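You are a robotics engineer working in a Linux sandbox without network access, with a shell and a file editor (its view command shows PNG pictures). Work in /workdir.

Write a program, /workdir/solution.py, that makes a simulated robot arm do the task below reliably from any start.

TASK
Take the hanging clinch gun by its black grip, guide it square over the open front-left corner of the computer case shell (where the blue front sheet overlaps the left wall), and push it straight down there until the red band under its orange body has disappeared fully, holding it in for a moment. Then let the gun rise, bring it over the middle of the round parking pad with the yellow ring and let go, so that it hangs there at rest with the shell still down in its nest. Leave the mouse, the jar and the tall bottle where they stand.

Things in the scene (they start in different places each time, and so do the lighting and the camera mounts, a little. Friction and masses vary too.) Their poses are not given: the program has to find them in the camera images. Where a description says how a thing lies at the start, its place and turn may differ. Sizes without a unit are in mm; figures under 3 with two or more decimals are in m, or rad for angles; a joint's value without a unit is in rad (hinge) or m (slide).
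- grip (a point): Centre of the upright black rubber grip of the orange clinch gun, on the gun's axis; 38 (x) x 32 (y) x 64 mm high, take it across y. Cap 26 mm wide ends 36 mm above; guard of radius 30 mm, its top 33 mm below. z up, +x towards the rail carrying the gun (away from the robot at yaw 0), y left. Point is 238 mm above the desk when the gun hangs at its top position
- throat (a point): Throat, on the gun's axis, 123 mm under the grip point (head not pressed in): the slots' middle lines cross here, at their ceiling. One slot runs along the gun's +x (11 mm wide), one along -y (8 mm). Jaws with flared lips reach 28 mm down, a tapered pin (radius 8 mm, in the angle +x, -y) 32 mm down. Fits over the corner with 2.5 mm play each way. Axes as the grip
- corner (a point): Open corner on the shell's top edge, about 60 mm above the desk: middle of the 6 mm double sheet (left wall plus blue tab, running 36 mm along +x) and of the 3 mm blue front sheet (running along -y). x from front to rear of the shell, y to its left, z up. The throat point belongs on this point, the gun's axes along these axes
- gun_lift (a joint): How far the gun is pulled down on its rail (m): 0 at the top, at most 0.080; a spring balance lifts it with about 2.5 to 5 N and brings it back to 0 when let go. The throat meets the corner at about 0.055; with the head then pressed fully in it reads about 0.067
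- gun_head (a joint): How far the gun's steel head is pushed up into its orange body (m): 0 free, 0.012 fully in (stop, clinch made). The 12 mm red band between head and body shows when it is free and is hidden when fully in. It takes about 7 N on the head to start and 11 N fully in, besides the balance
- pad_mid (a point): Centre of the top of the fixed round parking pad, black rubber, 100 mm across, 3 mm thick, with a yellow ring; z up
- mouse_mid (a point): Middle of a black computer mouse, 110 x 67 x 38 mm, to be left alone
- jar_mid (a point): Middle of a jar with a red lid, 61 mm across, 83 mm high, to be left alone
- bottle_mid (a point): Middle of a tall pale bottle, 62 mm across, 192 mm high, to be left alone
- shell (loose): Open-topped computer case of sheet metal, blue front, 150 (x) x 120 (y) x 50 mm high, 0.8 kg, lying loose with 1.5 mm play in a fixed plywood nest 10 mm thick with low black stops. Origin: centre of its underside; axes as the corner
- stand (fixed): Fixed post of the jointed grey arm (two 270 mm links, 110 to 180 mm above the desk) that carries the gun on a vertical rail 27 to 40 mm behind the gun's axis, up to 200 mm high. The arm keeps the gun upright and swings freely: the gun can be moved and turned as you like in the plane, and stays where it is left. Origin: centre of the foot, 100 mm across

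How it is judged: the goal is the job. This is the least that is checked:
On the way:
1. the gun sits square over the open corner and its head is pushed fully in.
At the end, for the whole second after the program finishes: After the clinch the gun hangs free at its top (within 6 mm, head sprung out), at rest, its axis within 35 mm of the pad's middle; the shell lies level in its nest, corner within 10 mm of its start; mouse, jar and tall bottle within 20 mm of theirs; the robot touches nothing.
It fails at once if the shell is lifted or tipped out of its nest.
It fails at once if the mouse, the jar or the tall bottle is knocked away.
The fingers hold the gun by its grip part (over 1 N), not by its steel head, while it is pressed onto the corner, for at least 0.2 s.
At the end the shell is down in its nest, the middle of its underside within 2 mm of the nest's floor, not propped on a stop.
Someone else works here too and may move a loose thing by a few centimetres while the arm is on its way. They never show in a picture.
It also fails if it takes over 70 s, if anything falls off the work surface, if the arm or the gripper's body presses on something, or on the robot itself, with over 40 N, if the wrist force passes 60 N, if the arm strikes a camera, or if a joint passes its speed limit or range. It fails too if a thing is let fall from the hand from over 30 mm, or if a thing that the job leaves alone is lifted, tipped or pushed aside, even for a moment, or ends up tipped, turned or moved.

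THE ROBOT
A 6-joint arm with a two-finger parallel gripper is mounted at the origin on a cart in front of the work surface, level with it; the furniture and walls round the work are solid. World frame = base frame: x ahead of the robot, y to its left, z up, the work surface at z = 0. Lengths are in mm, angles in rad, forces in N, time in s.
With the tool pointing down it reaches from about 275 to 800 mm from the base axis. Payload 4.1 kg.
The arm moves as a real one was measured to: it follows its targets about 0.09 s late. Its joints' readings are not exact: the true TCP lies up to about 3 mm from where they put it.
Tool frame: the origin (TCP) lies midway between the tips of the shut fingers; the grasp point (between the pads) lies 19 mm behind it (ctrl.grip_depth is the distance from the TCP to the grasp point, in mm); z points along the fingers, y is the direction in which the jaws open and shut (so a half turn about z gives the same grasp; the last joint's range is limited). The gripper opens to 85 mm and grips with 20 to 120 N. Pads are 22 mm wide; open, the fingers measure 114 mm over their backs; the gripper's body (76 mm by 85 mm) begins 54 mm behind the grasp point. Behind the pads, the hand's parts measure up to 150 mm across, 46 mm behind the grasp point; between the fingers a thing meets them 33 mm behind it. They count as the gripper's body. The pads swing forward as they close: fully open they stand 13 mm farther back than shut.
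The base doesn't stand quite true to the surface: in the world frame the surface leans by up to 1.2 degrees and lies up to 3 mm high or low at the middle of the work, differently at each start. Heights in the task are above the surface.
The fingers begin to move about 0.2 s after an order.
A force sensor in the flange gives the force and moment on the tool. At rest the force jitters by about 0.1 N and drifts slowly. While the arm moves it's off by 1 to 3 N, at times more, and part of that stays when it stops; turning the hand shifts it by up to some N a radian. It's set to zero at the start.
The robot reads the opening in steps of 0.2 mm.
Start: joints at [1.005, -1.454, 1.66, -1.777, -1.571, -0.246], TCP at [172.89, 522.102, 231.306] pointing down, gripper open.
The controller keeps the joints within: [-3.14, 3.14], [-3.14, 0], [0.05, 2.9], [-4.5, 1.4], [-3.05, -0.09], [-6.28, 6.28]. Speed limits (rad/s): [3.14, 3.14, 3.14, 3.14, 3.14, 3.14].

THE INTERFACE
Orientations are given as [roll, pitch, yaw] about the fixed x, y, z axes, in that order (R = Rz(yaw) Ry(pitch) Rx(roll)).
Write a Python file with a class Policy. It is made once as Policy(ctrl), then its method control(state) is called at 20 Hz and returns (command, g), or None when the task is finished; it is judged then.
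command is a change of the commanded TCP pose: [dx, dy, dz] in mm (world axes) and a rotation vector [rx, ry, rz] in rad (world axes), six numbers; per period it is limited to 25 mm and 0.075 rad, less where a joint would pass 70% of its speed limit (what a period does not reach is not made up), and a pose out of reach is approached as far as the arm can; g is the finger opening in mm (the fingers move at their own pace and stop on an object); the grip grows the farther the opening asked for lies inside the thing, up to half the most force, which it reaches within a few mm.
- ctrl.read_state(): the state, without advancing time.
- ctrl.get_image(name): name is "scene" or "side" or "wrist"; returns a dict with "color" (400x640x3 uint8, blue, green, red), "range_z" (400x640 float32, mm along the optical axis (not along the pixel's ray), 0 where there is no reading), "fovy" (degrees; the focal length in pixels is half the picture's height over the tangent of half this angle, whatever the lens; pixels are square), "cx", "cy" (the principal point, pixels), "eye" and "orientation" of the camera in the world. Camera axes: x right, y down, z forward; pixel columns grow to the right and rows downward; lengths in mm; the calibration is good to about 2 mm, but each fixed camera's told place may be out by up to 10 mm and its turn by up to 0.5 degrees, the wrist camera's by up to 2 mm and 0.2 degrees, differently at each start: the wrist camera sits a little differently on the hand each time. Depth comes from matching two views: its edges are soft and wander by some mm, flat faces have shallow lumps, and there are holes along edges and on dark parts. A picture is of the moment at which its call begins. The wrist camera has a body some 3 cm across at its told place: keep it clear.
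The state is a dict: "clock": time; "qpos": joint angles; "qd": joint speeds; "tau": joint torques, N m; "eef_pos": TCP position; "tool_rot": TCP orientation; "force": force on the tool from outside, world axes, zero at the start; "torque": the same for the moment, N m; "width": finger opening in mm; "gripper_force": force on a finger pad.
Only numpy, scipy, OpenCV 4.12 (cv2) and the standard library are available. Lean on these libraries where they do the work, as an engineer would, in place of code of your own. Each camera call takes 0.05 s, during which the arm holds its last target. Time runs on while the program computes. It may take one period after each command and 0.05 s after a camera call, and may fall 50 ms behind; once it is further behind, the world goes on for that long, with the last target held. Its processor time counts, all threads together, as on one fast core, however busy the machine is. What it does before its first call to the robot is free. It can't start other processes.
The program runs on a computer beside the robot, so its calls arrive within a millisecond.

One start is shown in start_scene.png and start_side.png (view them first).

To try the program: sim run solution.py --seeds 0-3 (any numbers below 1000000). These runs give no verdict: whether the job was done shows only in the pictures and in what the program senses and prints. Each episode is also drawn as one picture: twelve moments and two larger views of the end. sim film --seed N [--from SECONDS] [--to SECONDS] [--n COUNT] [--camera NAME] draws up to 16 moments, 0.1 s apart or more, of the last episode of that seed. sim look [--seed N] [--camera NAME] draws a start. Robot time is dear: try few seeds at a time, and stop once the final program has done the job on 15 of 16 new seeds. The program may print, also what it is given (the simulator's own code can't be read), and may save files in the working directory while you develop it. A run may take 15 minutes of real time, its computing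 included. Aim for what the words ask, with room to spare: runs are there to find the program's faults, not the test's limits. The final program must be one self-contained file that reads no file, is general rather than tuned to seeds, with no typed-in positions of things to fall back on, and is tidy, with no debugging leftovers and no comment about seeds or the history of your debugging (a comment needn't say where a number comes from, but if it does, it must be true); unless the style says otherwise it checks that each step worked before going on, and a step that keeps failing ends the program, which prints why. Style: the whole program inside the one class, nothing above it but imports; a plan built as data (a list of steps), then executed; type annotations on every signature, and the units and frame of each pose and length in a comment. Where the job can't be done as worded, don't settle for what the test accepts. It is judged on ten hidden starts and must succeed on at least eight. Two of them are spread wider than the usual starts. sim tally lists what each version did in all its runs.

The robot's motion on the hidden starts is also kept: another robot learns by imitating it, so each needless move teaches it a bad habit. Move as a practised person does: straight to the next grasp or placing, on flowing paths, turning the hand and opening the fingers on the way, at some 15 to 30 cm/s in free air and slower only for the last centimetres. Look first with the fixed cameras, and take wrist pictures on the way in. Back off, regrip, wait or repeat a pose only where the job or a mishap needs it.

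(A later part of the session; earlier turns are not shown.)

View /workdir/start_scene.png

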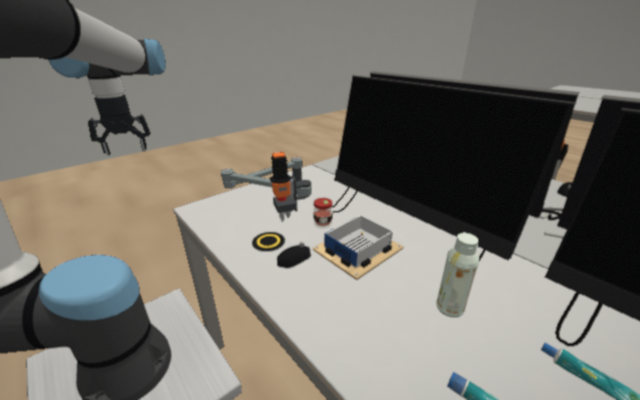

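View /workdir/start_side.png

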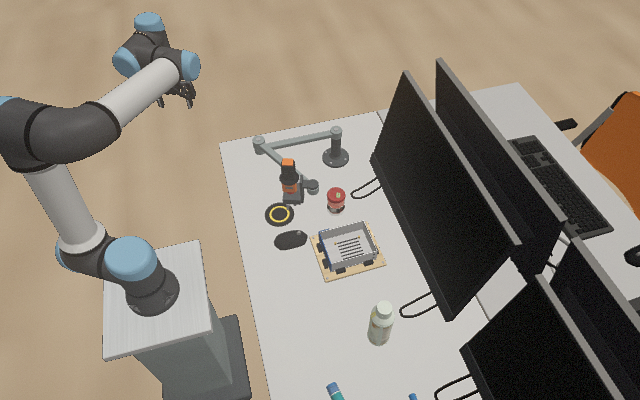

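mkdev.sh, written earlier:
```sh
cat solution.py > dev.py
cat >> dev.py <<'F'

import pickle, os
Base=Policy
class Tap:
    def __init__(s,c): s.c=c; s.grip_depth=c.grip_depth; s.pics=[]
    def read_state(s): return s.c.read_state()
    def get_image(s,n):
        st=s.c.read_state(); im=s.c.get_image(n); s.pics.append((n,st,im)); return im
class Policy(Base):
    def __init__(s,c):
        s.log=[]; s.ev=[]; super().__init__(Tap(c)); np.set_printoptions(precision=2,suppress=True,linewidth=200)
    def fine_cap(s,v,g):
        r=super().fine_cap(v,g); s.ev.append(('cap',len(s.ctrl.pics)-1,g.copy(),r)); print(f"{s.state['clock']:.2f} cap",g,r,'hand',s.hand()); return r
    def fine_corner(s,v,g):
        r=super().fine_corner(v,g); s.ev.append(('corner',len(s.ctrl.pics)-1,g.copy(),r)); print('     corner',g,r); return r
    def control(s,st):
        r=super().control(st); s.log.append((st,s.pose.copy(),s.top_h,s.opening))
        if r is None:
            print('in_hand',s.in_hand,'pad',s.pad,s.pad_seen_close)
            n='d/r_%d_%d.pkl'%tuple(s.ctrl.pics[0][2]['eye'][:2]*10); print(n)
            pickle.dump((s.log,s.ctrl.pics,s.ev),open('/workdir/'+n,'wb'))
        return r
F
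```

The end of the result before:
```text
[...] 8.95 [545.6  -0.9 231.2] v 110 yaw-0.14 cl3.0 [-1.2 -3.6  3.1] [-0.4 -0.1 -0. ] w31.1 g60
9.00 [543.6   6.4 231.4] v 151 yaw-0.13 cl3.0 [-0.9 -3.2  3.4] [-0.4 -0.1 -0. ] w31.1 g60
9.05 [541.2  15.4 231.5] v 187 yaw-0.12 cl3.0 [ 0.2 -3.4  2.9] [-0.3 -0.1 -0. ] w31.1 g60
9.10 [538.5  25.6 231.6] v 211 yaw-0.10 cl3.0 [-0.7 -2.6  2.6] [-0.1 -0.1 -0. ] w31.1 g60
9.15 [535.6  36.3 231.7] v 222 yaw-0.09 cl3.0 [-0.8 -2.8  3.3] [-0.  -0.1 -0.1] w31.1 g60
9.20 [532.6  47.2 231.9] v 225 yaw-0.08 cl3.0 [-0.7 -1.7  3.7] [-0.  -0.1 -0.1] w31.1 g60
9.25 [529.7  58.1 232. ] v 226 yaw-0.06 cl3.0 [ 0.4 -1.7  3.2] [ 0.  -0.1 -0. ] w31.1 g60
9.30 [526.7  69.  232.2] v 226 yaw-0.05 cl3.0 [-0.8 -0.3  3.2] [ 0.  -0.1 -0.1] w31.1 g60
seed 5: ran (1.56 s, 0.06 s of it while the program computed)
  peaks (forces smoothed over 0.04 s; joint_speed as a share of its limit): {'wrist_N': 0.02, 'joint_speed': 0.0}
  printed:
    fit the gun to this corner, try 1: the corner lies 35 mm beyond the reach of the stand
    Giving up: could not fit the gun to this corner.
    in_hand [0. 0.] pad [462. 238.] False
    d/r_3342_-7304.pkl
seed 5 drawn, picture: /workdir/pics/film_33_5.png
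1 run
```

```bash
cd /workdir; sim run solution.py --seeds 200-207 | grep -v drawn | sed 's/(forces.*limit)//'
```

```text
seed 200: ran (1.57 s, 0.07 s of it while the program computed)
  peaks : {'wrist_N': 0.02, 'joint_speed': 0.0}
  printed:
    fit the gun to this corner, try 1: the corner lies 53 mm beyond the reach of the stand
    Giving up: could not fit the gun to this corner.
seed 201: ran (11.47 s, 0.07 s of it while the program computed)
  peaks : {'wrist_N': 29.6, 'joint_speed': 0.22}
  printed:
    Pressed with 27 N: 66.8 mm down, 1.3 mm and 0.0 degrees off the corner.
    The gun hangs 0.1 mm from the pad's middle, 0.0 mm down.
    Corner clinched and gun parked.
seed 202: ran (11.92 s, 0.07 s of it while the program computed)
  peaks : {'wrist_N': 31.05, 'joint_speed': 0.21}
  printed:
    Pressed with 28 N: 66.5 mm down, 2.0 mm and 0.1 degrees off the corner.
    The gun hangs 0.3 mm from the pad's middle, 0.1 mm down.
    Corner clinched and gun parked.
seed 203: ran (12.42 s, 0.07 s of it while the program computed)
  peaks : {'wrist_N': 30.72, 'joint_speed': 0.19}
  printed:
    Pressed with 28 N: 66.6 mm down, 1.9 mm and 0.1 degrees off the corner.
    The gun hangs 0.5 mm from the pad's middle, 0.1 mm down.
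    Corner clinched and gun parked.
seed 204: ran (12.25 s, 0.05 s of it while the program computed)
  peaks : {'wrist_N': 30.09, 'joint_speed': 0.28}
  printed:
    Pressed with 26 N: 66.6 mm down, 1.5 mm and 0.1 degrees off the corner.
    The gun hangs 0.4 mm from the pad's middle, -0.1 mm down.
    Corner clinched and gun parked.
seed 205: ran (14.31 s, 0.06 s of it while the program computed)
  peaks : {'wrist_N': 54.81, 'joint_speed': 0.28}
  printed:
    Pressed with 27 N: 66.5 mm down, 1.7 mm and 0.0 degrees off the corner.
    let go, try 1: the wrist camera does not see the cap
    let go, try 2: the wrist camera does not see the cap
    Giving up: could not let go.
seed 206: ran (12.35 s, 0.05 s of it while the program computed)
  peaks : {'wrist_N': 30.47, 'joint_speed': 0.2}
  printed:
    Pressed with 27 N: 66.6 mm down, 1.8 mm and 0.1 degrees off the corner.
    The gun hangs 0.4 mm from the pad's middle, -0.0 mm down.
    Corner clinched and gun parked.
seed 207: ran (12.15 s, 0.05 s of it while the program computed)
  peaks : {'wrist_N': 32.28, 'joint_speed': 0.19}
  printed:
    Pressed with 29 N: 66.5 mm down, 1.4 mm and 0.1 degrees off the corner.
    The gun hangs 0.4 mm from the pad's middle, -0.1 mm down.
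    Corner clinched and gun parked.
8 run
```

```bash
cd /workdir; rm -f d/r_*; sim run dev.py --seeds 200 >/dev/null; mv d/r_* d/h200.pkl; sim run dev.py --seeds 205; mv d/r_* d/h205.pkl; python3 lg.py d/h205.pkl 7.5 13 | awk 'NR%2==0'; python3 - <<'E'
from off import *
I=[]
for f in('d/h200.pkl','d/h205.pkl'):
    log,pics,ev=pickle.load(open(f,'rb'))
    p=Policy(C({n:im for n,st,im in pics[:2]},pics[0][1])); list(p.survey()); print(p.post,p.gun,p.corner,p.pad,p.elbow_side)
    row=[]
    for n,st,im in pics[:2]:
        a=im['color'].copy()
        for q in (np.r_[p.post,145],np.r_[p.corner[:2],60]): cv2.circle(a,tuple(proj(im,q).astype(int).tolist()),3,(0,0,255),1)
        row.append(cv2.resize(a[60:360,170:500],None,fx=2.5,fy=2.5))
    I.append(np.hstack(row))
cv2.imwrite('b.png',np.vstack(I))
E
python3 vw.py d/h205.pkl
```

View /workdir/b.png

View /workdir/a.png

```text
seed 205: ran (11.4 s, 0.05 s of it while the program computed)
  peaks (forces smoothed over 0.04 s; joint_speed as a share of its limit): {'wrist_N': 54.4, 'joint_speed': 0.28}
  printed:
    1.80 cap [415.86 129.46  -0.29] [414.98 128.68 273.51] hand [361.12 208.65 304.95  -0.01]
    2.20 cap [416.18 126.59  -0.28] [415.18 126.78 273.46] hand [409.08 136.09 304.84  -0.27]
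         corner [501.89 -81.     0.16] None
    4.10 cap [456.29  28.94  -0.07] [456.2   29.33 270.74] hand [460.35  19.21 232.55  -0.05]
         corner [501.89 -81.     0.16] [507.06 -82.29   0.13]
         post [656.16 347.65] [653.83 346.87] fold (array([1.23]), array([426.87])) 0.0
    4.45 cap [484.25 -33.62   0.05] [484.38 -33.74 270.97] hand [489.39 -44.04 232.6    0.06]
         corner [507.06 -82.29   0.13] [506.9  -82.68   0.13]
         post [653.83 346.87] [653.06 346.4 ] fold (array([1.23]), array([426.72])) 0.0
    6.95 cap [507.89 -83.01   0.13] [507.61 -82.95 206.99] hand [507.92 -83.26 168.06   0.13]
         corner [506.9  -82.68   0.13] [505.97 -82.16   0.13]
    Pressed with 27 N: 66.5 mm down, 1.8 mm and 0.0 degrees off the corner.
    in_hand [-0.    0.25] pad [486. 294.] True
    d/r_3075_-6957.pkl
seed 205 drawn, picture: /workdir/pics/film_43_205.png
1 run
7.55 [506.3 -83.6 172.8] v  30 yaw0.13 cl57.2 [ 1.  -1.3 13.3] [ 0.  -0.3  0. ] w31.1 g61
7.65 [506.1 -83.7 178.9] v  70 yaw0.13 cl46.8 [ 0.7 -1.4 10.9] [-0.1 -0.4  0. ] w31.1 g60
7.75 [505.6 -83.5 187.9] v  92 yaw0.13 cl35.8 [-1.1 -1.4  1.6] [0. 0. 0.] w31.1 g60
7.85 [505.5 -83.5 198.5] v 108 yaw0.13 cl24.9 [-0.8 -0.7  3. ] [ 0. -0.  0.] w31.1 g60
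7.95 [505.4 -83.5 209.4] v 109 yaw0.13 cl14.5 [-0.9 -0.8  3. ] [-0. -0.  0.] w31.1 g60
8.05 [505.3 -83.6 220. ] v 103 yaw0.13 cl6.9 [-1.5 -0.7  2.6] [-0.   0.   0.1] w31.1 g60
8.15 [505.3 -83.4 228.4] v  76 yaw0.13 cl3.5 [-0.9 -1.1  3.2] [-0.1 -0.   0. ] w31.1 g60
8.25 [505.1 -81.2 233. ] v  50 yaw0.13 cl3.0 [-1.1 -3.4  3.1] [-0.4 -0.   0. ] w31.1 g60
8.35 [504.6 -72.4 234.4] v 108 yaw0.13 cl3.0 [-1.  -3.7  3.6] [-0.5 -0.  -0. ] w31.1 g60
8.45 [503.7 -55.8 234.4] v 184 yaw0.13 cl3.0 [-1.  -2.3  3.4] [-0.4 -0.   0. ] w31.1 g60
8.55 [502.5 -34.6 234.6] v 218 yaw0.13 cl3.0 [-0.5 -1.7  3.2] [-0.2 -0.   0. ] w31.1 g60
8.65 [501.3 -12.4 234.6] v 223 yaw0.13 cl3.0 [-0.7 -1.5  4.4] [-0.1  0.   0. ] w31.1 g60
8.75 [500.1   9.8 234.7] v 222 yaw0.13 cl3.0 [-1.1 -0.9  3.4] [-0.1 -0.   0. ] w31.1 g60
8.85 [498.9  31.9 234.7] v 222 yaw0.13 cl3.0 [-0.7 -1.5  3.9] [-0.1  0.   0. ] w31.1 g60
8.95 [497.6  54.1 234.8] v 222 yaw0.13 cl3.0 [-0.3 -1.9  3.9] [-0.1  0.   0. ] w31.1 g60
9.05 [496.4  76.3 234.8] v 222 yaw0.13 cl3.0 [-0.9 -2.8  2.6] [-0.1 -0.   0. ] w31.1 g60
9.15 [495.2  98.4 234.8] v 222 yaw0.13 cl3.0 [-0.8 -0.5  3.3] [-0. -0.  0.] w31.1 g60
9.25 [493.9 120.6 234.9] v 222 yaw0.13 cl3.0 [-1.8 -1.8  3.6] [-0. -0.  0.] w31.1 g60
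9.35 [492.7 142.7 235. ] v 222 yaw0.13 cl3.0 [-0.9 -1.5  3. ] [-0.1 -0.1 -0. ] w31.1 g60
9.45 [491.5 164.9 235. ] v 222 yaw0.13 cl3.0 [-0.5 -1.1  3.1] [-0.1 -0.1 -0. ] w31.1 g60
9.55 [490.3 187.  235.1] v 221 yaw0.13 cl3.0 [-0.3 -1.5  3.6] [-0.1 -0.  -0. ] w31.1 g60
9.65 [489.1 209.2 235.1] v 222 yaw0.13 cl3.0 [-0.4 -2.7  2.4] [-0.1 -0.1 -0. ] w31.1 g60
9.75 [487.9 231.3 235.2] v 221 yaw0.13 cl3.0 [-0.1 -2.5  2.8] [-0.2 -0.1 -0.1] w31.1 g60
9.85 [486.6 253.3 235.2] v 220 yaw0.13 cl3.0 [-0.7 -2.   3.3] [-0.1 -0.1 -0.1] w31.1 g60
9.95 [485.4 273.2 235.3] v 188 yaw0.13 cl3.0 [-0.3  0.1  2.8] [ 0.2  0.1 -0.1] w31.1 g60
10.05 [482.1 285.5 233.8] v 110 yaw0.13 cl3.0 [-40.6 -17.2   3.3] [-4.3 10.2 -0.9] w31.1 g61
[661.297 421.983] [457.449 190.451  -0.168] [ 433.343 -119.316   -0.209] [402. 254.] 1.0
[656.159 347.648] [408.309 129.462  -0.334] [501.889 -80.996   0.157] [482. 298.] 1.0
```

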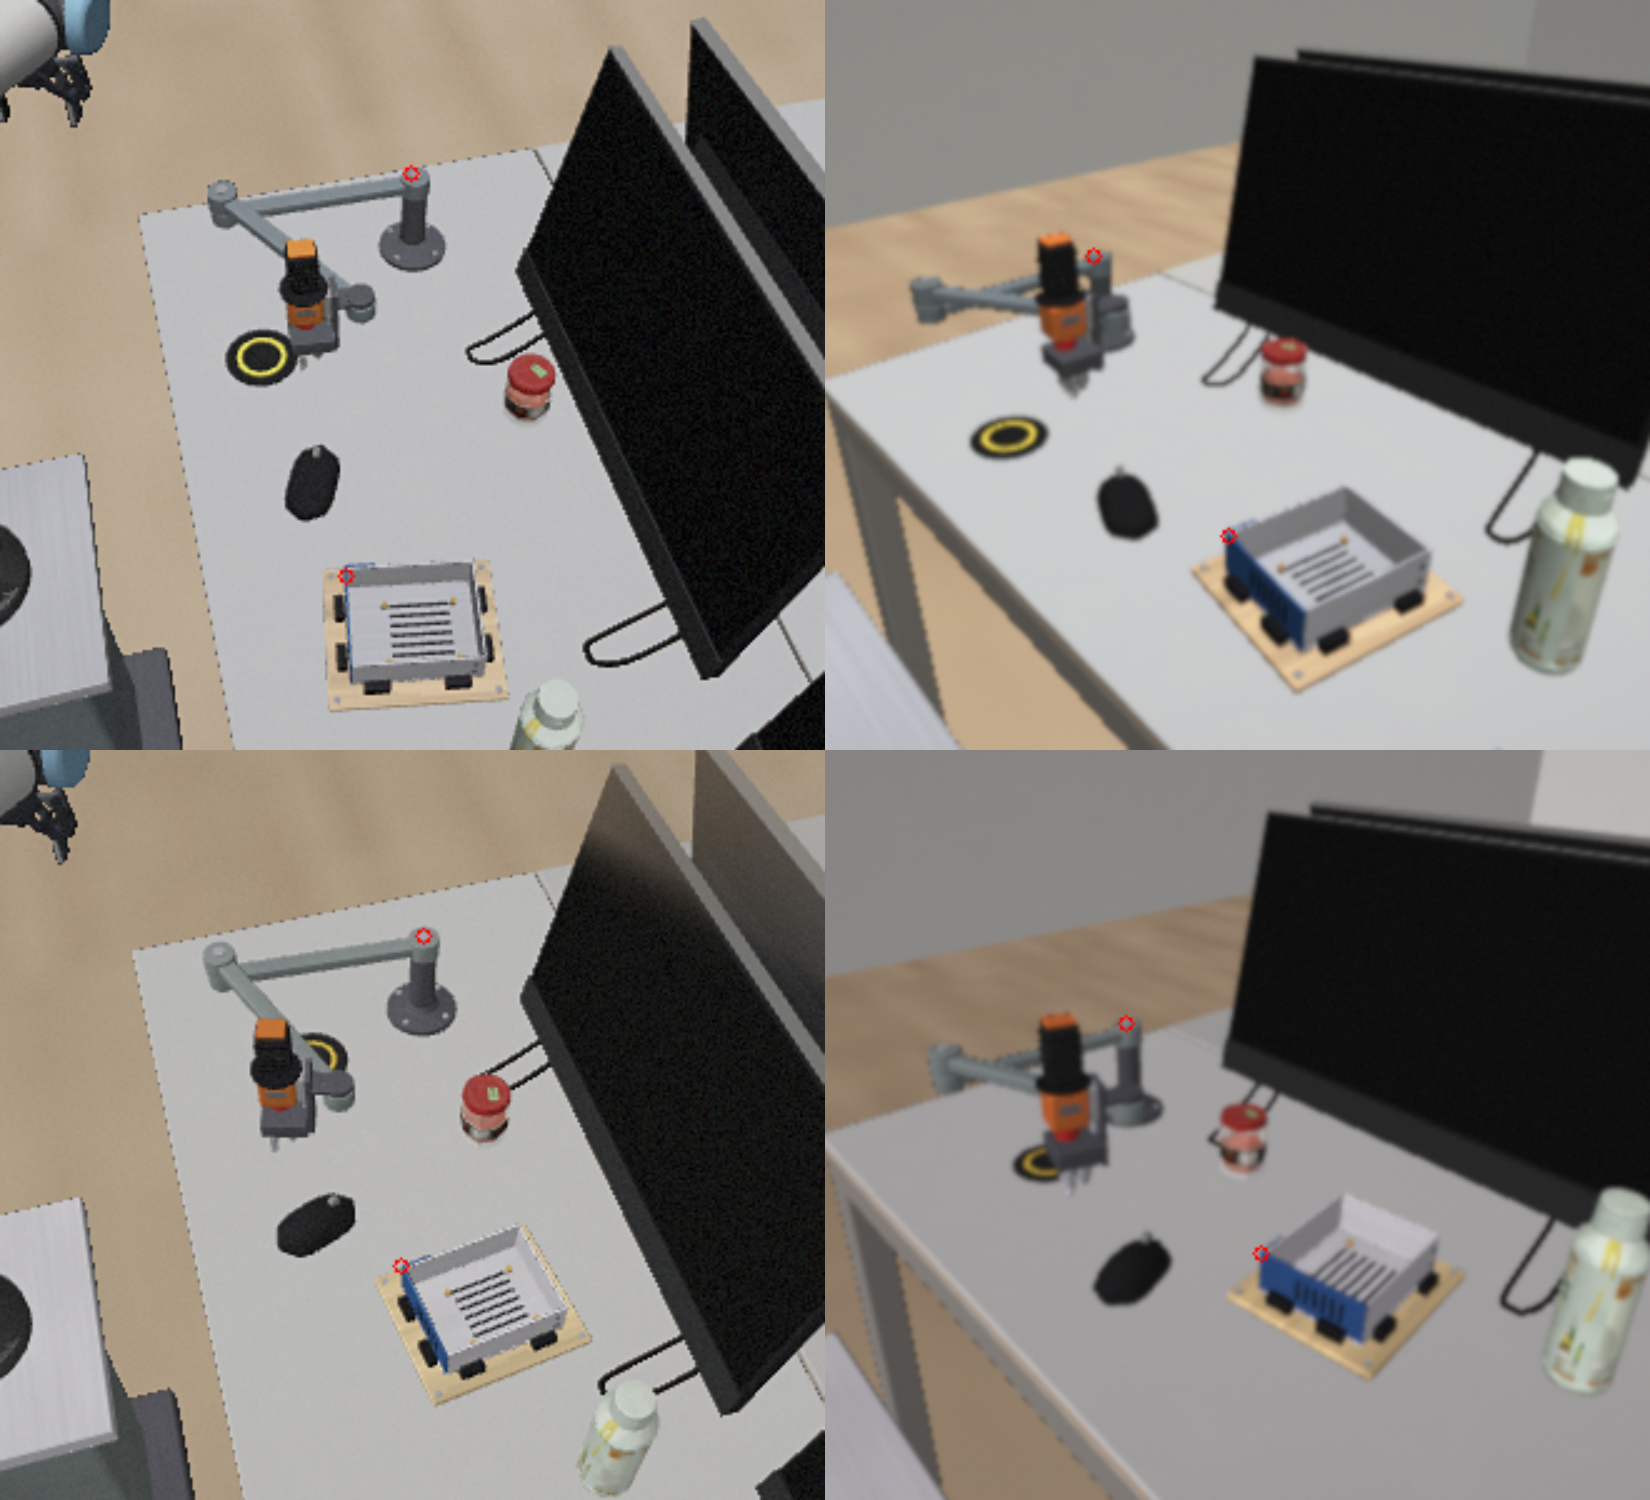

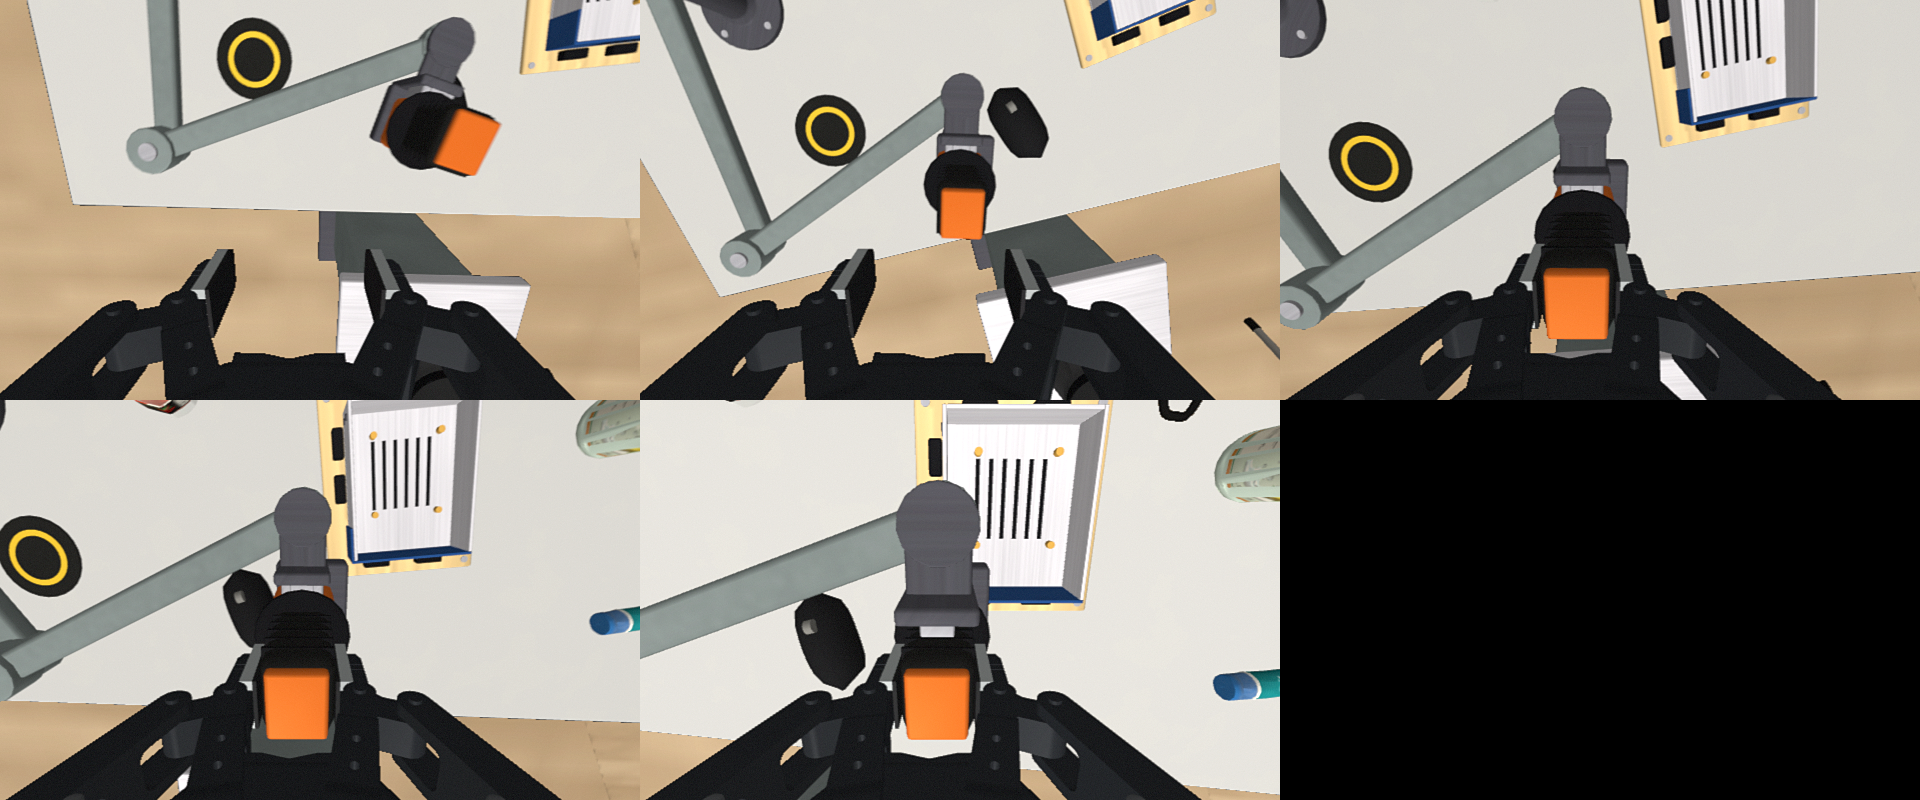

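```bash
cd /workdir; python3 - <<'E'
s=open('solution.py').read()
def rep(a,b,n=1):
    global s
    assert s.count(a)==n,a
    s=s.replace(a,b)
rep("LEAST_SPAN = 90.0  # the rail is clear of the post (mm)","LEAST_SPAN = 118.0  # the elbow is folded to its stop (mm)")
a=s.index("    def carry(self"); b=s.index("    def least_skew")
s=s[:a]+'''    def carry(self, target: np.ndarray) -> None:
        """Start the held gun towards a place, swinging aside and turning only as far as is needed.

        The swing keeps it clear of obstacles, and the turn keeps the jointed arm off its limits.
        """
        start = self.held_gun(self.goal)
        across = np.array([start[1] - target[1], target[0] - start[0], 0.0])
        across /= max(np.linalg.norm(across), 1.0)
        bows = [size * across for size in sorted(np.arange(-150.0, 151.0, 15.0), key=abs)]
        bow = self.first_good(bows, [self.room(self.path(start, target, bow)) for bow in bows], 20.0, 2.0)
        bows = [bow + [0.0, 0.0, size] for size in sorted(np.arange(-0.6, 0.61, 0.05), key=abs)]
        bow = self.first_good(bows, [self.slack(self.path(start, target, bow)).min() for bow in bows], 1.0, 0.5)
        self.move_across(self.hand_place(target), self.CARRY_SPEED, bow=bow)

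    # ------------------------------------------------------------------ planning

    @staticmethod
    def first_good(options: list, scores: list, enough: float, tolerance: float) -> np.ndarray:
        """The first option that scores enough or, failing that, nearly as well as the best."""
        return options[int(np.argmax(np.array(scores) >= min(enough, max(scores) - tolerance)))]

    @staticmethod
    def path(start: np.ndarray, end: np.ndarray, bow: np.ndarray) -> np.ndarray:
        """A row of places from start to end that lies off the straight line by a bow [x, y, yaw] half way."""
        share = np.linspace(0.0, 1.0, 25)[:, None]
        return start + share * (end - start) + 4 * share * (1 - share) * bow

    def linkage(self, places: np.ndarray) -> tuple:
        """The jointed arm's fold (rad) and span (mm) with the gun at a place, or at each of a row of them."""
        x, y, yaw = places.T
        to_x, to_y = self.post[0] - x - self.HUB_X * np.cos(yaw), self.post[1] - y - self.HUB_X * np.sin(yaw)
        span = np.hypot(to_x, to_y)
        link = np.arctan2(to_y, to_x) + self.elbow_side * np.arccos(np.minimum(span / (2 * self.LINK), 1.0))
        return np.arccos(-np.cos(link - yaw)), span

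    def slack(self, places: np.ndarray) -> np.ndarray:
        """How far (mm) the gun is from touching the outer link or folding the elbow to its stop."""
        fold, span = self.linkage(places)
        return np.minimum(self.HUB_X * (fold - self.LEAST_FOLD), span - self.LEAST_SPAN)

'''+s[b:]
rep("self.linkage(self.corner[:2], self.corner[2] + self.elbow_side * skews)","self.linkage(self.corner + np.outer(skews, [0.0, 0.0, self.elbow_side]))")
rep("(fold,), (span,) = self.linkage(self.corner[:2], self.corner[2:])","fold, span = self.linkage(self.corner)")
rep("(fold,), _ = self.linkage(self.corner[:2], self.corner[2:])","fold, _ = self.linkage(self.corner)")
a=s.index("    def parking_yaw"); b=s.index("    def room")
s=s[:a]+'''    def parking_place(self) -> np.ndarray:
        """The place over the pad that needs the least turn while leaving the jointed arm off its limits.

        It is the pad's very middle unless the post stands too near for any yaw to do.
        """
        start = self.held_gun(self.goal)
        away = (self.pad - self.post) / np.linalg.norm(self.pad - self.post)
        places = [np.r_[self.pad + shift * away, start[2] + turn]
                  for shift in (0.0, 12.0, 24.0) for turn in sorted(np.arange(-1.0, 1.01, 0.05), key=abs)]
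        paths = np.array([self.path(start, place, np.zeros(3)) for place in places])
        spans = self.linkage(paths.reshape(-1, 3))[1].reshape(len(places), -1)
        scores = np.minimum(self.slack(np.array(places)), spans.min(axis=1) - self.LEAST_SPAN)
        return self.first_good(places, list(scores), 10.0, 0.5)

'''+s[b:]
rep("self.carry(np.r_[self.pad, self.parking_yaw()])","self.carry(self.parking_place())")
rep("self.move_across(self.hand_place(np.r_[self.pad, self.goal[3]]), self.CARRY_SPEED)","self.move_across(self.hand_place(self.parking_place()), self.CARRY_SPEED)")
rep("off < 20.0 and","off < 30.0 and")
rep('''bow is its sideways swing (desk x, y, mm)."""''','''bow is its swing [x, y, yaw] half way."""''')
rep("path[:, :2] += np.outer(4","path[:, [0, 1, 3]] += np.outer(4")
rep('''        distance = np.linalg.norm(change[:2]) + (0.0 if bow is None else np.linalg.norm(bow))
''','''        swing = np.zeros(3) if bow is None else bow
        distance, turn = np.linalg.norm(change[:2]) + np.linalg.norm(swing[:2]), abs(change[3]) + 3 * abs(swing[2])
''')
rep("self.duration(abs(change[3]), self.TURN_SPEED)","self.duration(turn, self.TURN_SPEED)")
rep('''        if (yield from self.reach()) is None:''','''        yield from self.withdraw()
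        if (yield from self.reach()) is None:''')
# sections: keep planning helpers together
open('solution.py','w').write(s)
m=open('mkdev.sh').read()
m=m.replace("s.linkage(s.corner[:2],s.corner[2:])","s.linkage(s.corner)")
open('mkdev.sh','w').write(m)
E
cat > mc.py <<'E'
from off import *
log,pics,ev=pickle.load(open('d/h205.pkl','rb'))
p=Policy(C({},pics[0][1])); r=np.random.default_rng(0); R=[];T=0
for _ in range(1500):
    p.post=r.uniform([610,300],[700,430]); p.pad=r.uniform([400,180],[520,310]); y=r.uniform(-.3,.3)
    p.corner=np.r_[r.uniform([470,-190],[630,10])-p.turn(y)@p.SHELL_MID,y]; g=r.uniform([380,70,-.45],[550,260,.45])
    if p.least_skew()>.22 or p.slack(g)<0: continue
    o=[]
    p.pose=np.r_[g[:2],230,g[2],0,0,0];p.halt()
    for k in (0,1):
        t=time.process_time(); tg=p.parking_place() if k else p.seat(); p.carry(tg); T=max(T,time.process_time()-t)
        st=np.array(p.strokes[0]); path=(p.pose+np.cumsum(st,0))[:,[0,1,3]]; f,s=p.linkage(path)
        o+=[f.min(),s.min(),s.max(),abs(st[:,3]).max(),abs(st[:,3]).sum()]; p.pose=p.goal.copy();p.halt()
    R.append(o+[np.linalg.norm(tg[:2]-p.pad)])
R=np.array(R);print(len(R),T);print(np.percentile(R,[0,1,5,50,90,97,99,100],axis=0))
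E
python3 mc.py; awk 'length>120{print FILENAME": "FNR}' solution.py; sh mkdev.sh; rm -f d/r_*; sim run dev.py --seeds 205 | tail -12;  python3 lg.py d/r_* 9.3 11 | awk 'NR%2==0'
```

```text
1080 0.003501029999999794
[[  0.756 119.405 240.74    0.      0.      0.468  97.97  240.651   0.      0.      0.   ]
 [  0.761 127.389 277.944   0.      0.005   0.731 116.037 270.653   0.      0.      0.   ]
 [  0.767 151.273 304.588   0.001   0.02    0.766 128.463 303.705   0.      0.      0.   ]
 [  0.986 251.768 412.738   0.013   0.227   0.98  180.954 412.643   0.      0.      0.   ]
 [  1.28  330.189 495.947   0.034   0.503   1.328 240.906 495.844   0.016   0.3     0.   ]
 [  1.419 360.305 522.727   0.048   0.611   1.456 269.908 522.625   0.029   0.731  24.   ]
 [  1.515 378.822 530.488   0.058   0.688   1.556 289.407 530.385   0.039   1.     24.   ]
 [  1.692 416.671 532.479   0.063   0.784   1.694 320.152 532.379   0.063   1.178  24.   ]]
         corner [507.06 -82.29   0.13] [506.9  -82.68   0.13]
         post [653.83 346.87] [653.06 346.4 ] fold (np.float64(1.2256561044753524), np.float64(426.72394289048776)) 0.0
    6.95 cap [507.89 -83.01   0.13] [507.61 -82.95 206.99] hand [507.92 -83.26 168.06   0.13]
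         corner [506.9  -82.68   0.13] [505.97 -82.16   0.13]
    Pressed with 27 N: 66.5 mm down, 1.8 mm and 0.0 degrees off the corner.
    11.35 cap [487.01 295.51   1.08] [486.27 294.91 273.39] hand [486.26 293.89 305.02   1.08]
    The gun hangs 1.0 mm from the pad's middle, 0.1 mm down.
    Corner clinched and gun parked.
    in_hand [-0.    0.25] pad [486. 294.] True
    d/r_3075_-6957.pkl
seed 205 drawn, picture: /workdir/pics/film_44_205.png
1 run
9.35 [492.9 142.8 235. ] v 222 yaw0.70 cl3.0 [-0.2 -1.5  3. ] [-0.1 -0.1 -0.1] w31.1 g60
9.45 [491.7 164.9 235. ] v 222 yaw0.76 cl3.0 [ 0.4 -1.3  3.1] [-0.1 -0.2 -0.1] w31.1 g60
9.55 [490.4 187.1 235.1] v 221 yaw0.82 cl3.0 [ 0.5 -1.7  3.6] [-0.2 -0.1 -0.1] w31.1 g60
9.65 [489.2 209.2 235.1] v 222 yaw0.87 cl3.0 [ 0.4 -3.   2.2] [-0.2 -0.1 -0.1] w31.1 g60
9.75 [488.  231.4 235.2] v 222 yaw0.93 cl3.0 [ 0.4 -2.5  2.7] [-0.2 -0.1 -0.1] w31.1 g60
9.85 [486.8 253.5 235.2] v 220 yaw0.98 cl3.0 [-0.4 -1.6  3.2] [-0.  -0.  -0.1] w31.1 g60
9.95 [485.6 273.4 235.3] v 188 yaw1.03 cl3.0 [0.8 0.8 2. ] [ 0.4 -0.1 -0.1] w31.1 g60
10.05 [484.8 286.8 235.3] v 114 yaw1.07 cl3.0 [0.1 1.9 3.2] [ 0.6 -0.1 -0. ] w31.1 g60
10.15 [484.5 292.4 235.3] v  39 yaw1.08 cl3.0 [-0.3  0.9  2.9] [ 0.4 -0.1 -0. ] w31.1 g60
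10.25 [484.4 293.3 235.3] v   3 yaw1.08 cl3.0 [ 0.3 -0.3  3.4] [ 0.1 -0.1 -0. ] w31.1 g60
10.35 [484.3 293.3 235.1] v   4 yaw1.08 cl3.0 [-0.   0.3  0.3] [-0.  0.  0.] w36.9 g0
10.45 [484.3 293.3 235. ] v   0 yaw1.08 cl2.2 [-0.2 -0.2  0.4] [-0.  0.  0.] w51.7 g0
10.55 [484.2 293.3 235.5] v   9 yaw1.08 cl-2.9 [ 0.4 -0.1 -0.3] [-0.  0. -0.] w63.8 g0
10.65 [484.2 293.2 239.2] v  49 yaw1.08 cl-14.1 [-0.3  0.  -1.1] [-0.  0.  0.] w63.9 g0
10.75 [484.1 293.2 248.6] v 109 yaw1.08 cl-29.6 [ 0.5 -1.  -0.4] [-0.  0.  0.] w63.9 g0
10.85 [484.1 293.2 263.1] v 153 yaw1.08 cl-45.9 [ 0.1 -0.5 -0.2] [-0.  0.  0.] w63.9 g0
10.95 [484.  293.2 279.2] v 162 yaw1.08 cl-59.7 [-0.6 -0.1 -0.2] [-0.  0.  0.] w63.9 g0
```

```bash
cd /workdir; sed -i 's/np.arange(-1.0, 1.01, 0.05)/np.arange(-1.5, 1.51, 0.05)/' solution.py; python3 mc.py; sim run solution.py --seeds 300-315 | grep -v drawn | sed 's/(forces.*limit)//' | grep -v printed
```

```text
1080 0.004744939999999698
[[  0.756 119.405 240.74    0.      0.      0.019 115.314 240.627   0.      0.      0.   ]
 [  0.761 127.389 277.944   0.      0.005   0.761 128.064 270.653   0.      0.      0.   ]
 [  0.767 151.273 304.588   0.001   0.02    0.767 128.631 303.688   0.      0.      0.   ]
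 [  0.986 251.768 412.738   0.013   0.227   1.006 181.094 412.626   0.      0.      0.   ]
 [  1.28  330.189 495.947   0.034   0.503   1.347 240.906 495.844   0.029   0.855   0.   ]
 [  1.419 360.305 522.727   0.048   0.611   1.469 269.908 522.625   0.058   1.45   12.   ]
 [  1.515 378.822 530.488   0.058   0.688   1.565 289.407 530.385   0.06    1.5    24.   ]
 [  1.692 416.671 532.479   0.063   0.784   1.694 320.152 532.379   0.065   1.669  24.   ]]
seed 300: ran (12.57 s, 0.07 s of it while the program computed)
  peaks : {'wrist_N': 31.96, 'joint_speed': 0.2}
    Pressed with 29 N: 66.4 mm down, 1.7 mm and 0.1 degrees off the corner.
    The gun hangs 0.6 mm from the pad's middle, -0.1 mm down.
    Corner clinched and gun parked.
seed 301: ran (12.57 s, 0.07 s of it while the program computed)
  peaks : {'wrist_N': 31.01, 'joint_speed': 0.19}
    Pressed with 26 N: 66.6 mm down, 1.5 mm and 0.1 degrees off the corner.
    The gun hangs 0.9 mm from the pad's middle, -0.1 mm down.
    Corner clinched and gun parked.
seed 302: ran (11.46 s, 0.06 s of it while the program computed)
  peaks : {'wrist_N': 29.7, 'joint_speed': 0.2}
    Pressed with 27 N: 66.5 mm down, 1.4 mm and 0.1 degrees off the corner.
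    The gun hangs 0.5 mm from the pad's middle, 0.1 mm down.
    Corner clinched and gun parked.
seed 303: ran (12.71 s, 0.06 s of it while the program computed)
  peaks : {'wrist_N': 32.35, 'joint_speed': 0.2}
    Pressed with 29 N: 66.6 mm down, 2.0 mm and 0.2 degrees off the corner.
    The gun hangs 0.5 mm from the pad's middle, 0.0 mm down.
    Corner clinched and gun parked.
seed 304: ran (12.15 s, 0.05 s of it while the program computed)
  peaks : {'wrist_N': 32.56, 'joint_speed': 0.2}
    Pressed with 30 N: 66.6 mm down, 1.4 mm and 0.1 degrees off the corner.
    The gun hangs 0.4 mm from the pad's middle, 0.2 mm down.
    Corner clinched and gun parked.
seed 305: ran (12.6 s, 0.05 s of it while the program computed)
  peaks : {'wrist_N': 31.94, 'joint_speed': 0.21}
    Pressed with 29 N: 66.4 mm down, 1.7 mm and 0.2 degrees off the corner.
    The gun hangs 0.5 mm from the pad's middle, 0.0 mm down.
    Corner clinched and gun parked.
seed 306: ran (12.96 s, 0.06 s of it while the program computed)
  peaks : {'wrist_N': 30.63, 'joint_speed': 0.19}
    Pressed with 27 N: 66.6 mm down, 1.8 mm and 0.0 degrees off the corner.
    The gun hangs 0.3 mm from the pad's middle, -0.0 mm down.
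    Corner clinched and gun parked.
seed 307: ran (12.37 s, 0.07 s of it while the program computed)
  peaks : {'wrist_N': 28.27, 'joint_speed': 0.21}
    Pressed with 26 N: 66.7 mm down, 1.3 mm and 0.1 degrees off the corner.
    The gun hangs 0.3 mm from the pad's middle, -0.0 mm down.
    Corner clinched and gun parked.
seed 308: ran (11.9 s, 0.05 s of it while the program computed)
  peaks : {'wrist_N': 32.35, 'joint_speed': 0.23}
    Pressed with 28 N: 66.8 mm down, 1.5 mm and 0.0 degrees off the corner.
    The gun hangs 0.5 mm from the pad's middle, -0.1 mm down.
    Corner clinched and gun parked.
seed 309: ran (11.9 s, 0.05 s of it while the program computed)
  peaks : {'wrist_N': 29.11, 'joint_speed': 0.24}
    Pressed with 25 N: 66.5 mm down, 1.1 mm and 0.0 degrees off the corner.
    The gun hangs 0.4 mm from the pad's middle, -0.1 mm down.
    Corner clinched and gun parked.
seed 310: ran (12.61 s, 0.06 s of it while the program computed)
  peaks : {'wrist_N': 32.39, 'joint_speed': 0.19}
    Pressed with 29 N: 66.6 mm down, 2.0 mm and 0.1 degrees off the corner.
    The gun hangs 0.5 mm from the pad's middle, 0.0 mm down.
    Corner clinched and gun parked.
seed 311: ran (12.32 s, 0.07 s of it while the program computed)
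  peaks : {'wrist_N': 32.1, 'joint_speed': 0.19}
    Pressed with 30 N: 66.5 mm down, 1.5 mm and 0.0 degrees off the corner.
    The gun hangs 0.4 mm from the pad's middle, -0.0 mm down.
    Corner clinched and gun parked.
seed 312: ran (12.3 s, 0.05 s of it while the program computed)
  peaks : {'wrist_N': 30.9, 'joint_speed': 0.27}
    Pressed with 28 N: 66.5 mm down, 1.9 mm and 0.4 degrees off the corner.
    The gun hangs 0.3 mm from the pad's middle, 0.1 mm down.
    Corner clinched and gun parked.
seed 313: ran (13.06 s, 0.06 s of it while the program computed)
  peaks : {'wrist_N': 30.29, 'joint_speed': 0.28}
    Pressed with 28 N: 66.5 mm down, 1.7 mm and 0.0 degrees off the corner.
    The gun hangs 0.6 mm from the pad's middle, -0.0 mm down.
    Corner clinched and gun parked.
seed 314: ran (11.6 s, 0.05 s of it while the program computed)
  peaks : {'wrist_N': 33.28, 'joint_speed': 0.22}
    Pressed with 30 N: 66.9 mm down, 1.3 mm and 0.2 degrees off the corner.
    The gun hangs 0.2 mm from the pad's middle, 0.0 mm down.
    Corner clinched and gun parked.
seed 315: ran (12.4 s, 0.05 s of it while the program computed)
  peaks : {'wrist_N': 29.11, 'joint_speed': 0.19}
    Pressed with 27 N: 66.5 mm down, 0.8 mm and 0.2 degrees off the corner.
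    The gun hangs 0.5 mm from the pad's middle, -0.1 mm down.
    Corner clinched and gun parked.
16 run
```

```bash
cd /workdir; sim tally | tail -4; cp $(ls -t pics/film_*_313.png | head -1) a.png; python3 - <<'E'
import ast,re
s=open('solution.py').read(); t=ast.parse(s)
print([type(n).__name__ for n in t.body])
for f in ast.walk(t):
    if isinstance(f,ast.FunctionDef):
        if f.returns is None or any(a.annotation is None and a.arg!='self' for a in f.args.args): print('annot',f.name)
        if len(re.findall(r'\b'+f.name+r'\b',s))<2: print('unused',f.name)
for c in re.findall(r'^    ([A-Z_]+) =',s,re.M):
    if 'self.'+c not in s: print('unused',c)
print(len(s.splitlines()), re.findall('(?i)seed\w*',s))
E
sed -n 26,90p solution.py
```

View /workdir/a.png

```text
version 12, dev.py: 4 runs, on seeds 5,104,200,205; peak wrist force 54 N, highest fall 0 mm, largest shift of a thing to be left alone 0 mm
version 13, solution.py: 8 runs, on seeds 200-207; peak wrist force 55 N, highest fall 0 mm, largest shift of a thing to be left alone 0 mm
version 14, dev.py: 1 runs, on seeds 205; peak wrist force 31 N, highest fall 0 mm, largest shift of a thing to be left alone 0 mm
version 15, solution.py as it stands: 16 runs, on seeds 300-315; peak wrist force 33 N, highest fall 0 mm, largest shift of a thing to be left alone 0 mm
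['ImportFrom', 'ImportFrom', 'Import', 'Import', 'ImportFrom', 'ImportFrom', 'ImportFrom', 'ImportFrom', 'ClassDef']
unused __init__
unused control
804 ['seeds', 'seed', 'seeds', 'seeds', 'seed']
    Motion = Generator[None, None, Optional[str]]  # yields once a period; returns a fault or None

    PERIOD = 0.05

    # Gun: heights above the desk at its top position, and lengths in its own frame (mm).
    GRIP_H = 238.0
    CAP_H = 274.0
    HUB_H = 180.0  # top of the joint that carries the rail
    HUB_X = 70.0
    GRIP_WIDTH = 32.0
    CAP_SIZE = (32.0, 26.0)
    JAW_MID = (5.0, -19.0)  # turning about this point leaves the jaws the most play on the corner
    JAW_SKEW = 0.22  # the most turn that this play allows (rad)

    # Jointed arm: link length and the heights of the links' tops above the desk (mm).
    LINK = 270.0
    OUTER_LINK_H = 165.0
    INNER_LINK_H = 138.0
    # Its limits. The fold is the angle at the hub between gun and outer link, the span is from hub to post.
    LEAST_FOLD = 0.76  # the link is just clear of the gun's body (rad)
    LEAST_SPAN = 118.0  # the elbow is folded to its stop (mm)
    MOST_SPAN = 530.0  # the arm is stretched (mm)

    # Shell: height above the desk, and lengths in its own frame with the origin at the corner (mm).
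    RIM_H = 60.0
    SHEET = 3.0
    SHELL_MID = (73.5, -60.0)
    SHELL_SIZE = (150.0, 120.0)

    # Pad: height above the desk and middle radius of its yellow ring (mm).
    PAD_H = 3.0
    RING_RADIUS = 32.0

    # How far the gun is pulled down on its rail (mm).
    CARRY_LIFT = 3.0  # just off the top stop
    PIN_LIFT = 23.0  # the pin's tip is level with the rim
    SEAT_LIFT = 55.0  # the throat meets the corner
    UNDER_LIFT = 60.0  # the gun's body and guard have passed below the outer link
    FULL_LIFT = 67.0  # the head is fully in

    # Hand (mm).
    HOVER_H = 305.0  # TCP above the desk, fingers clear of the cap
    GRASP_ABOVE_GRIP = 16.0  # keeps the cap off the palm and the fingertips above the outer link
    READY_OPENING = 64.0
    SHUT_OPENING = 20.0

    # Speeds (mm/s, rad/s).
    FREE_SPEED = 275.0
    CARRY_SPEED = 220.0
    TURN_SPEED = 1.2

    # Forces (N) and torque (N m).
    PRESS_FORCE = 22.0  # well over the head's spring plus the balance
    JAM_FORCE = 11.0  # the head is nearly in
    TOUCH_FORCE = 4.0
    BUMP_FORCE = 20.0
    RUB_TORQUE = 0.4  # about the gun's axis

    AREA = (250.0, 800.0, -450.0, 560.0)  # part of the desk that is searched: x from, to, y from, to (mm)

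    def __init__(self, ctrl: Any) -> None:
        self.ctrl = ctrl
        # Each step: name, action, number of tries, and what to do after a failed try.
        self.plan = [
            ("survey the desk", self.survey, 3, None),
<stdin>:10: SyntaxWarning: invalid escape sequence '\w'
```

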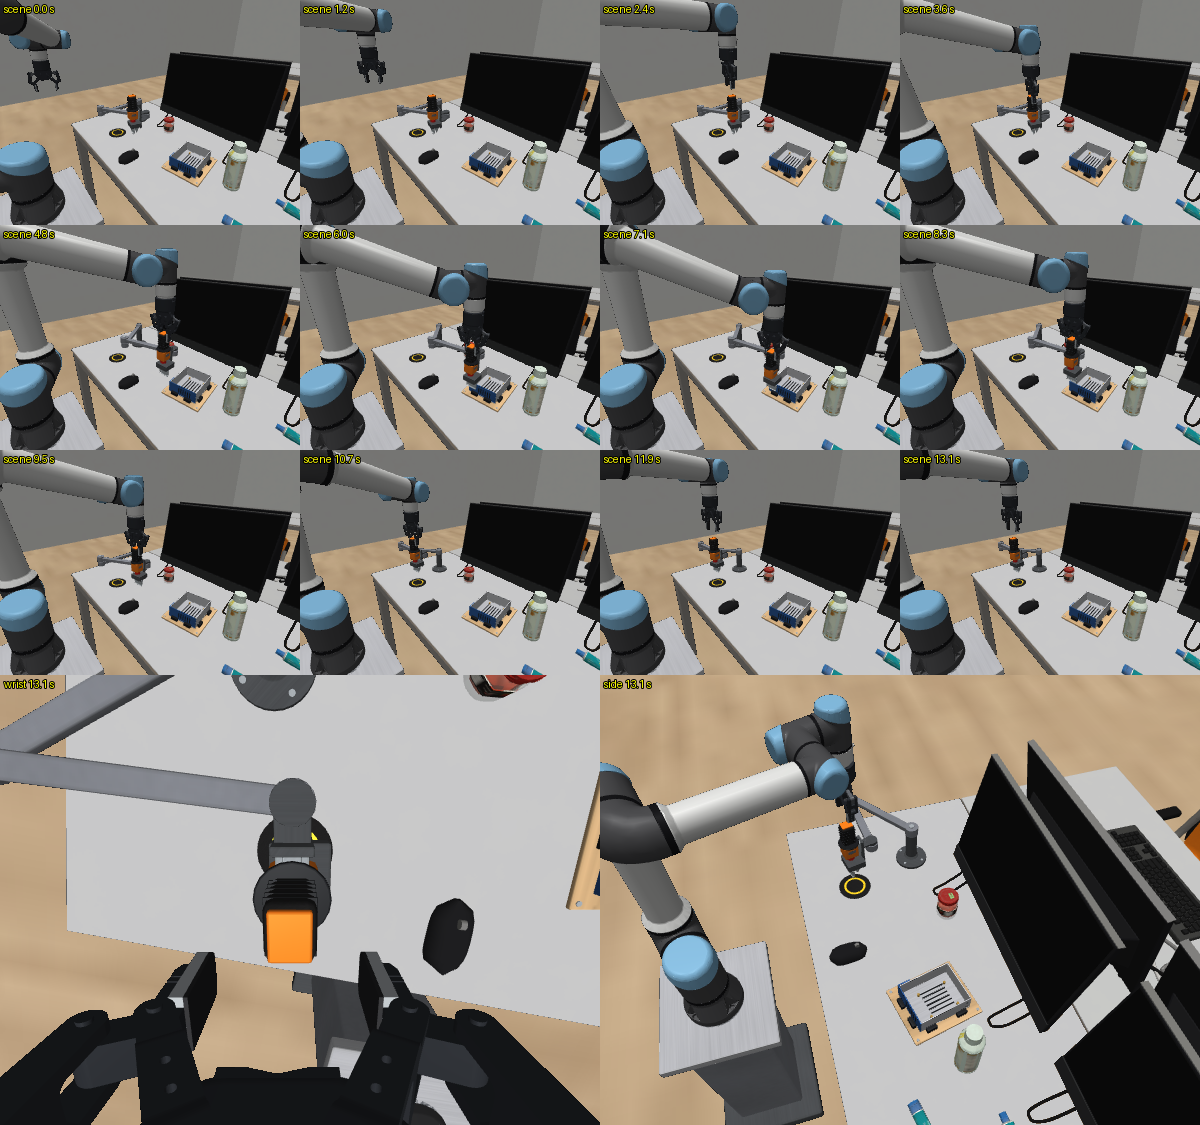

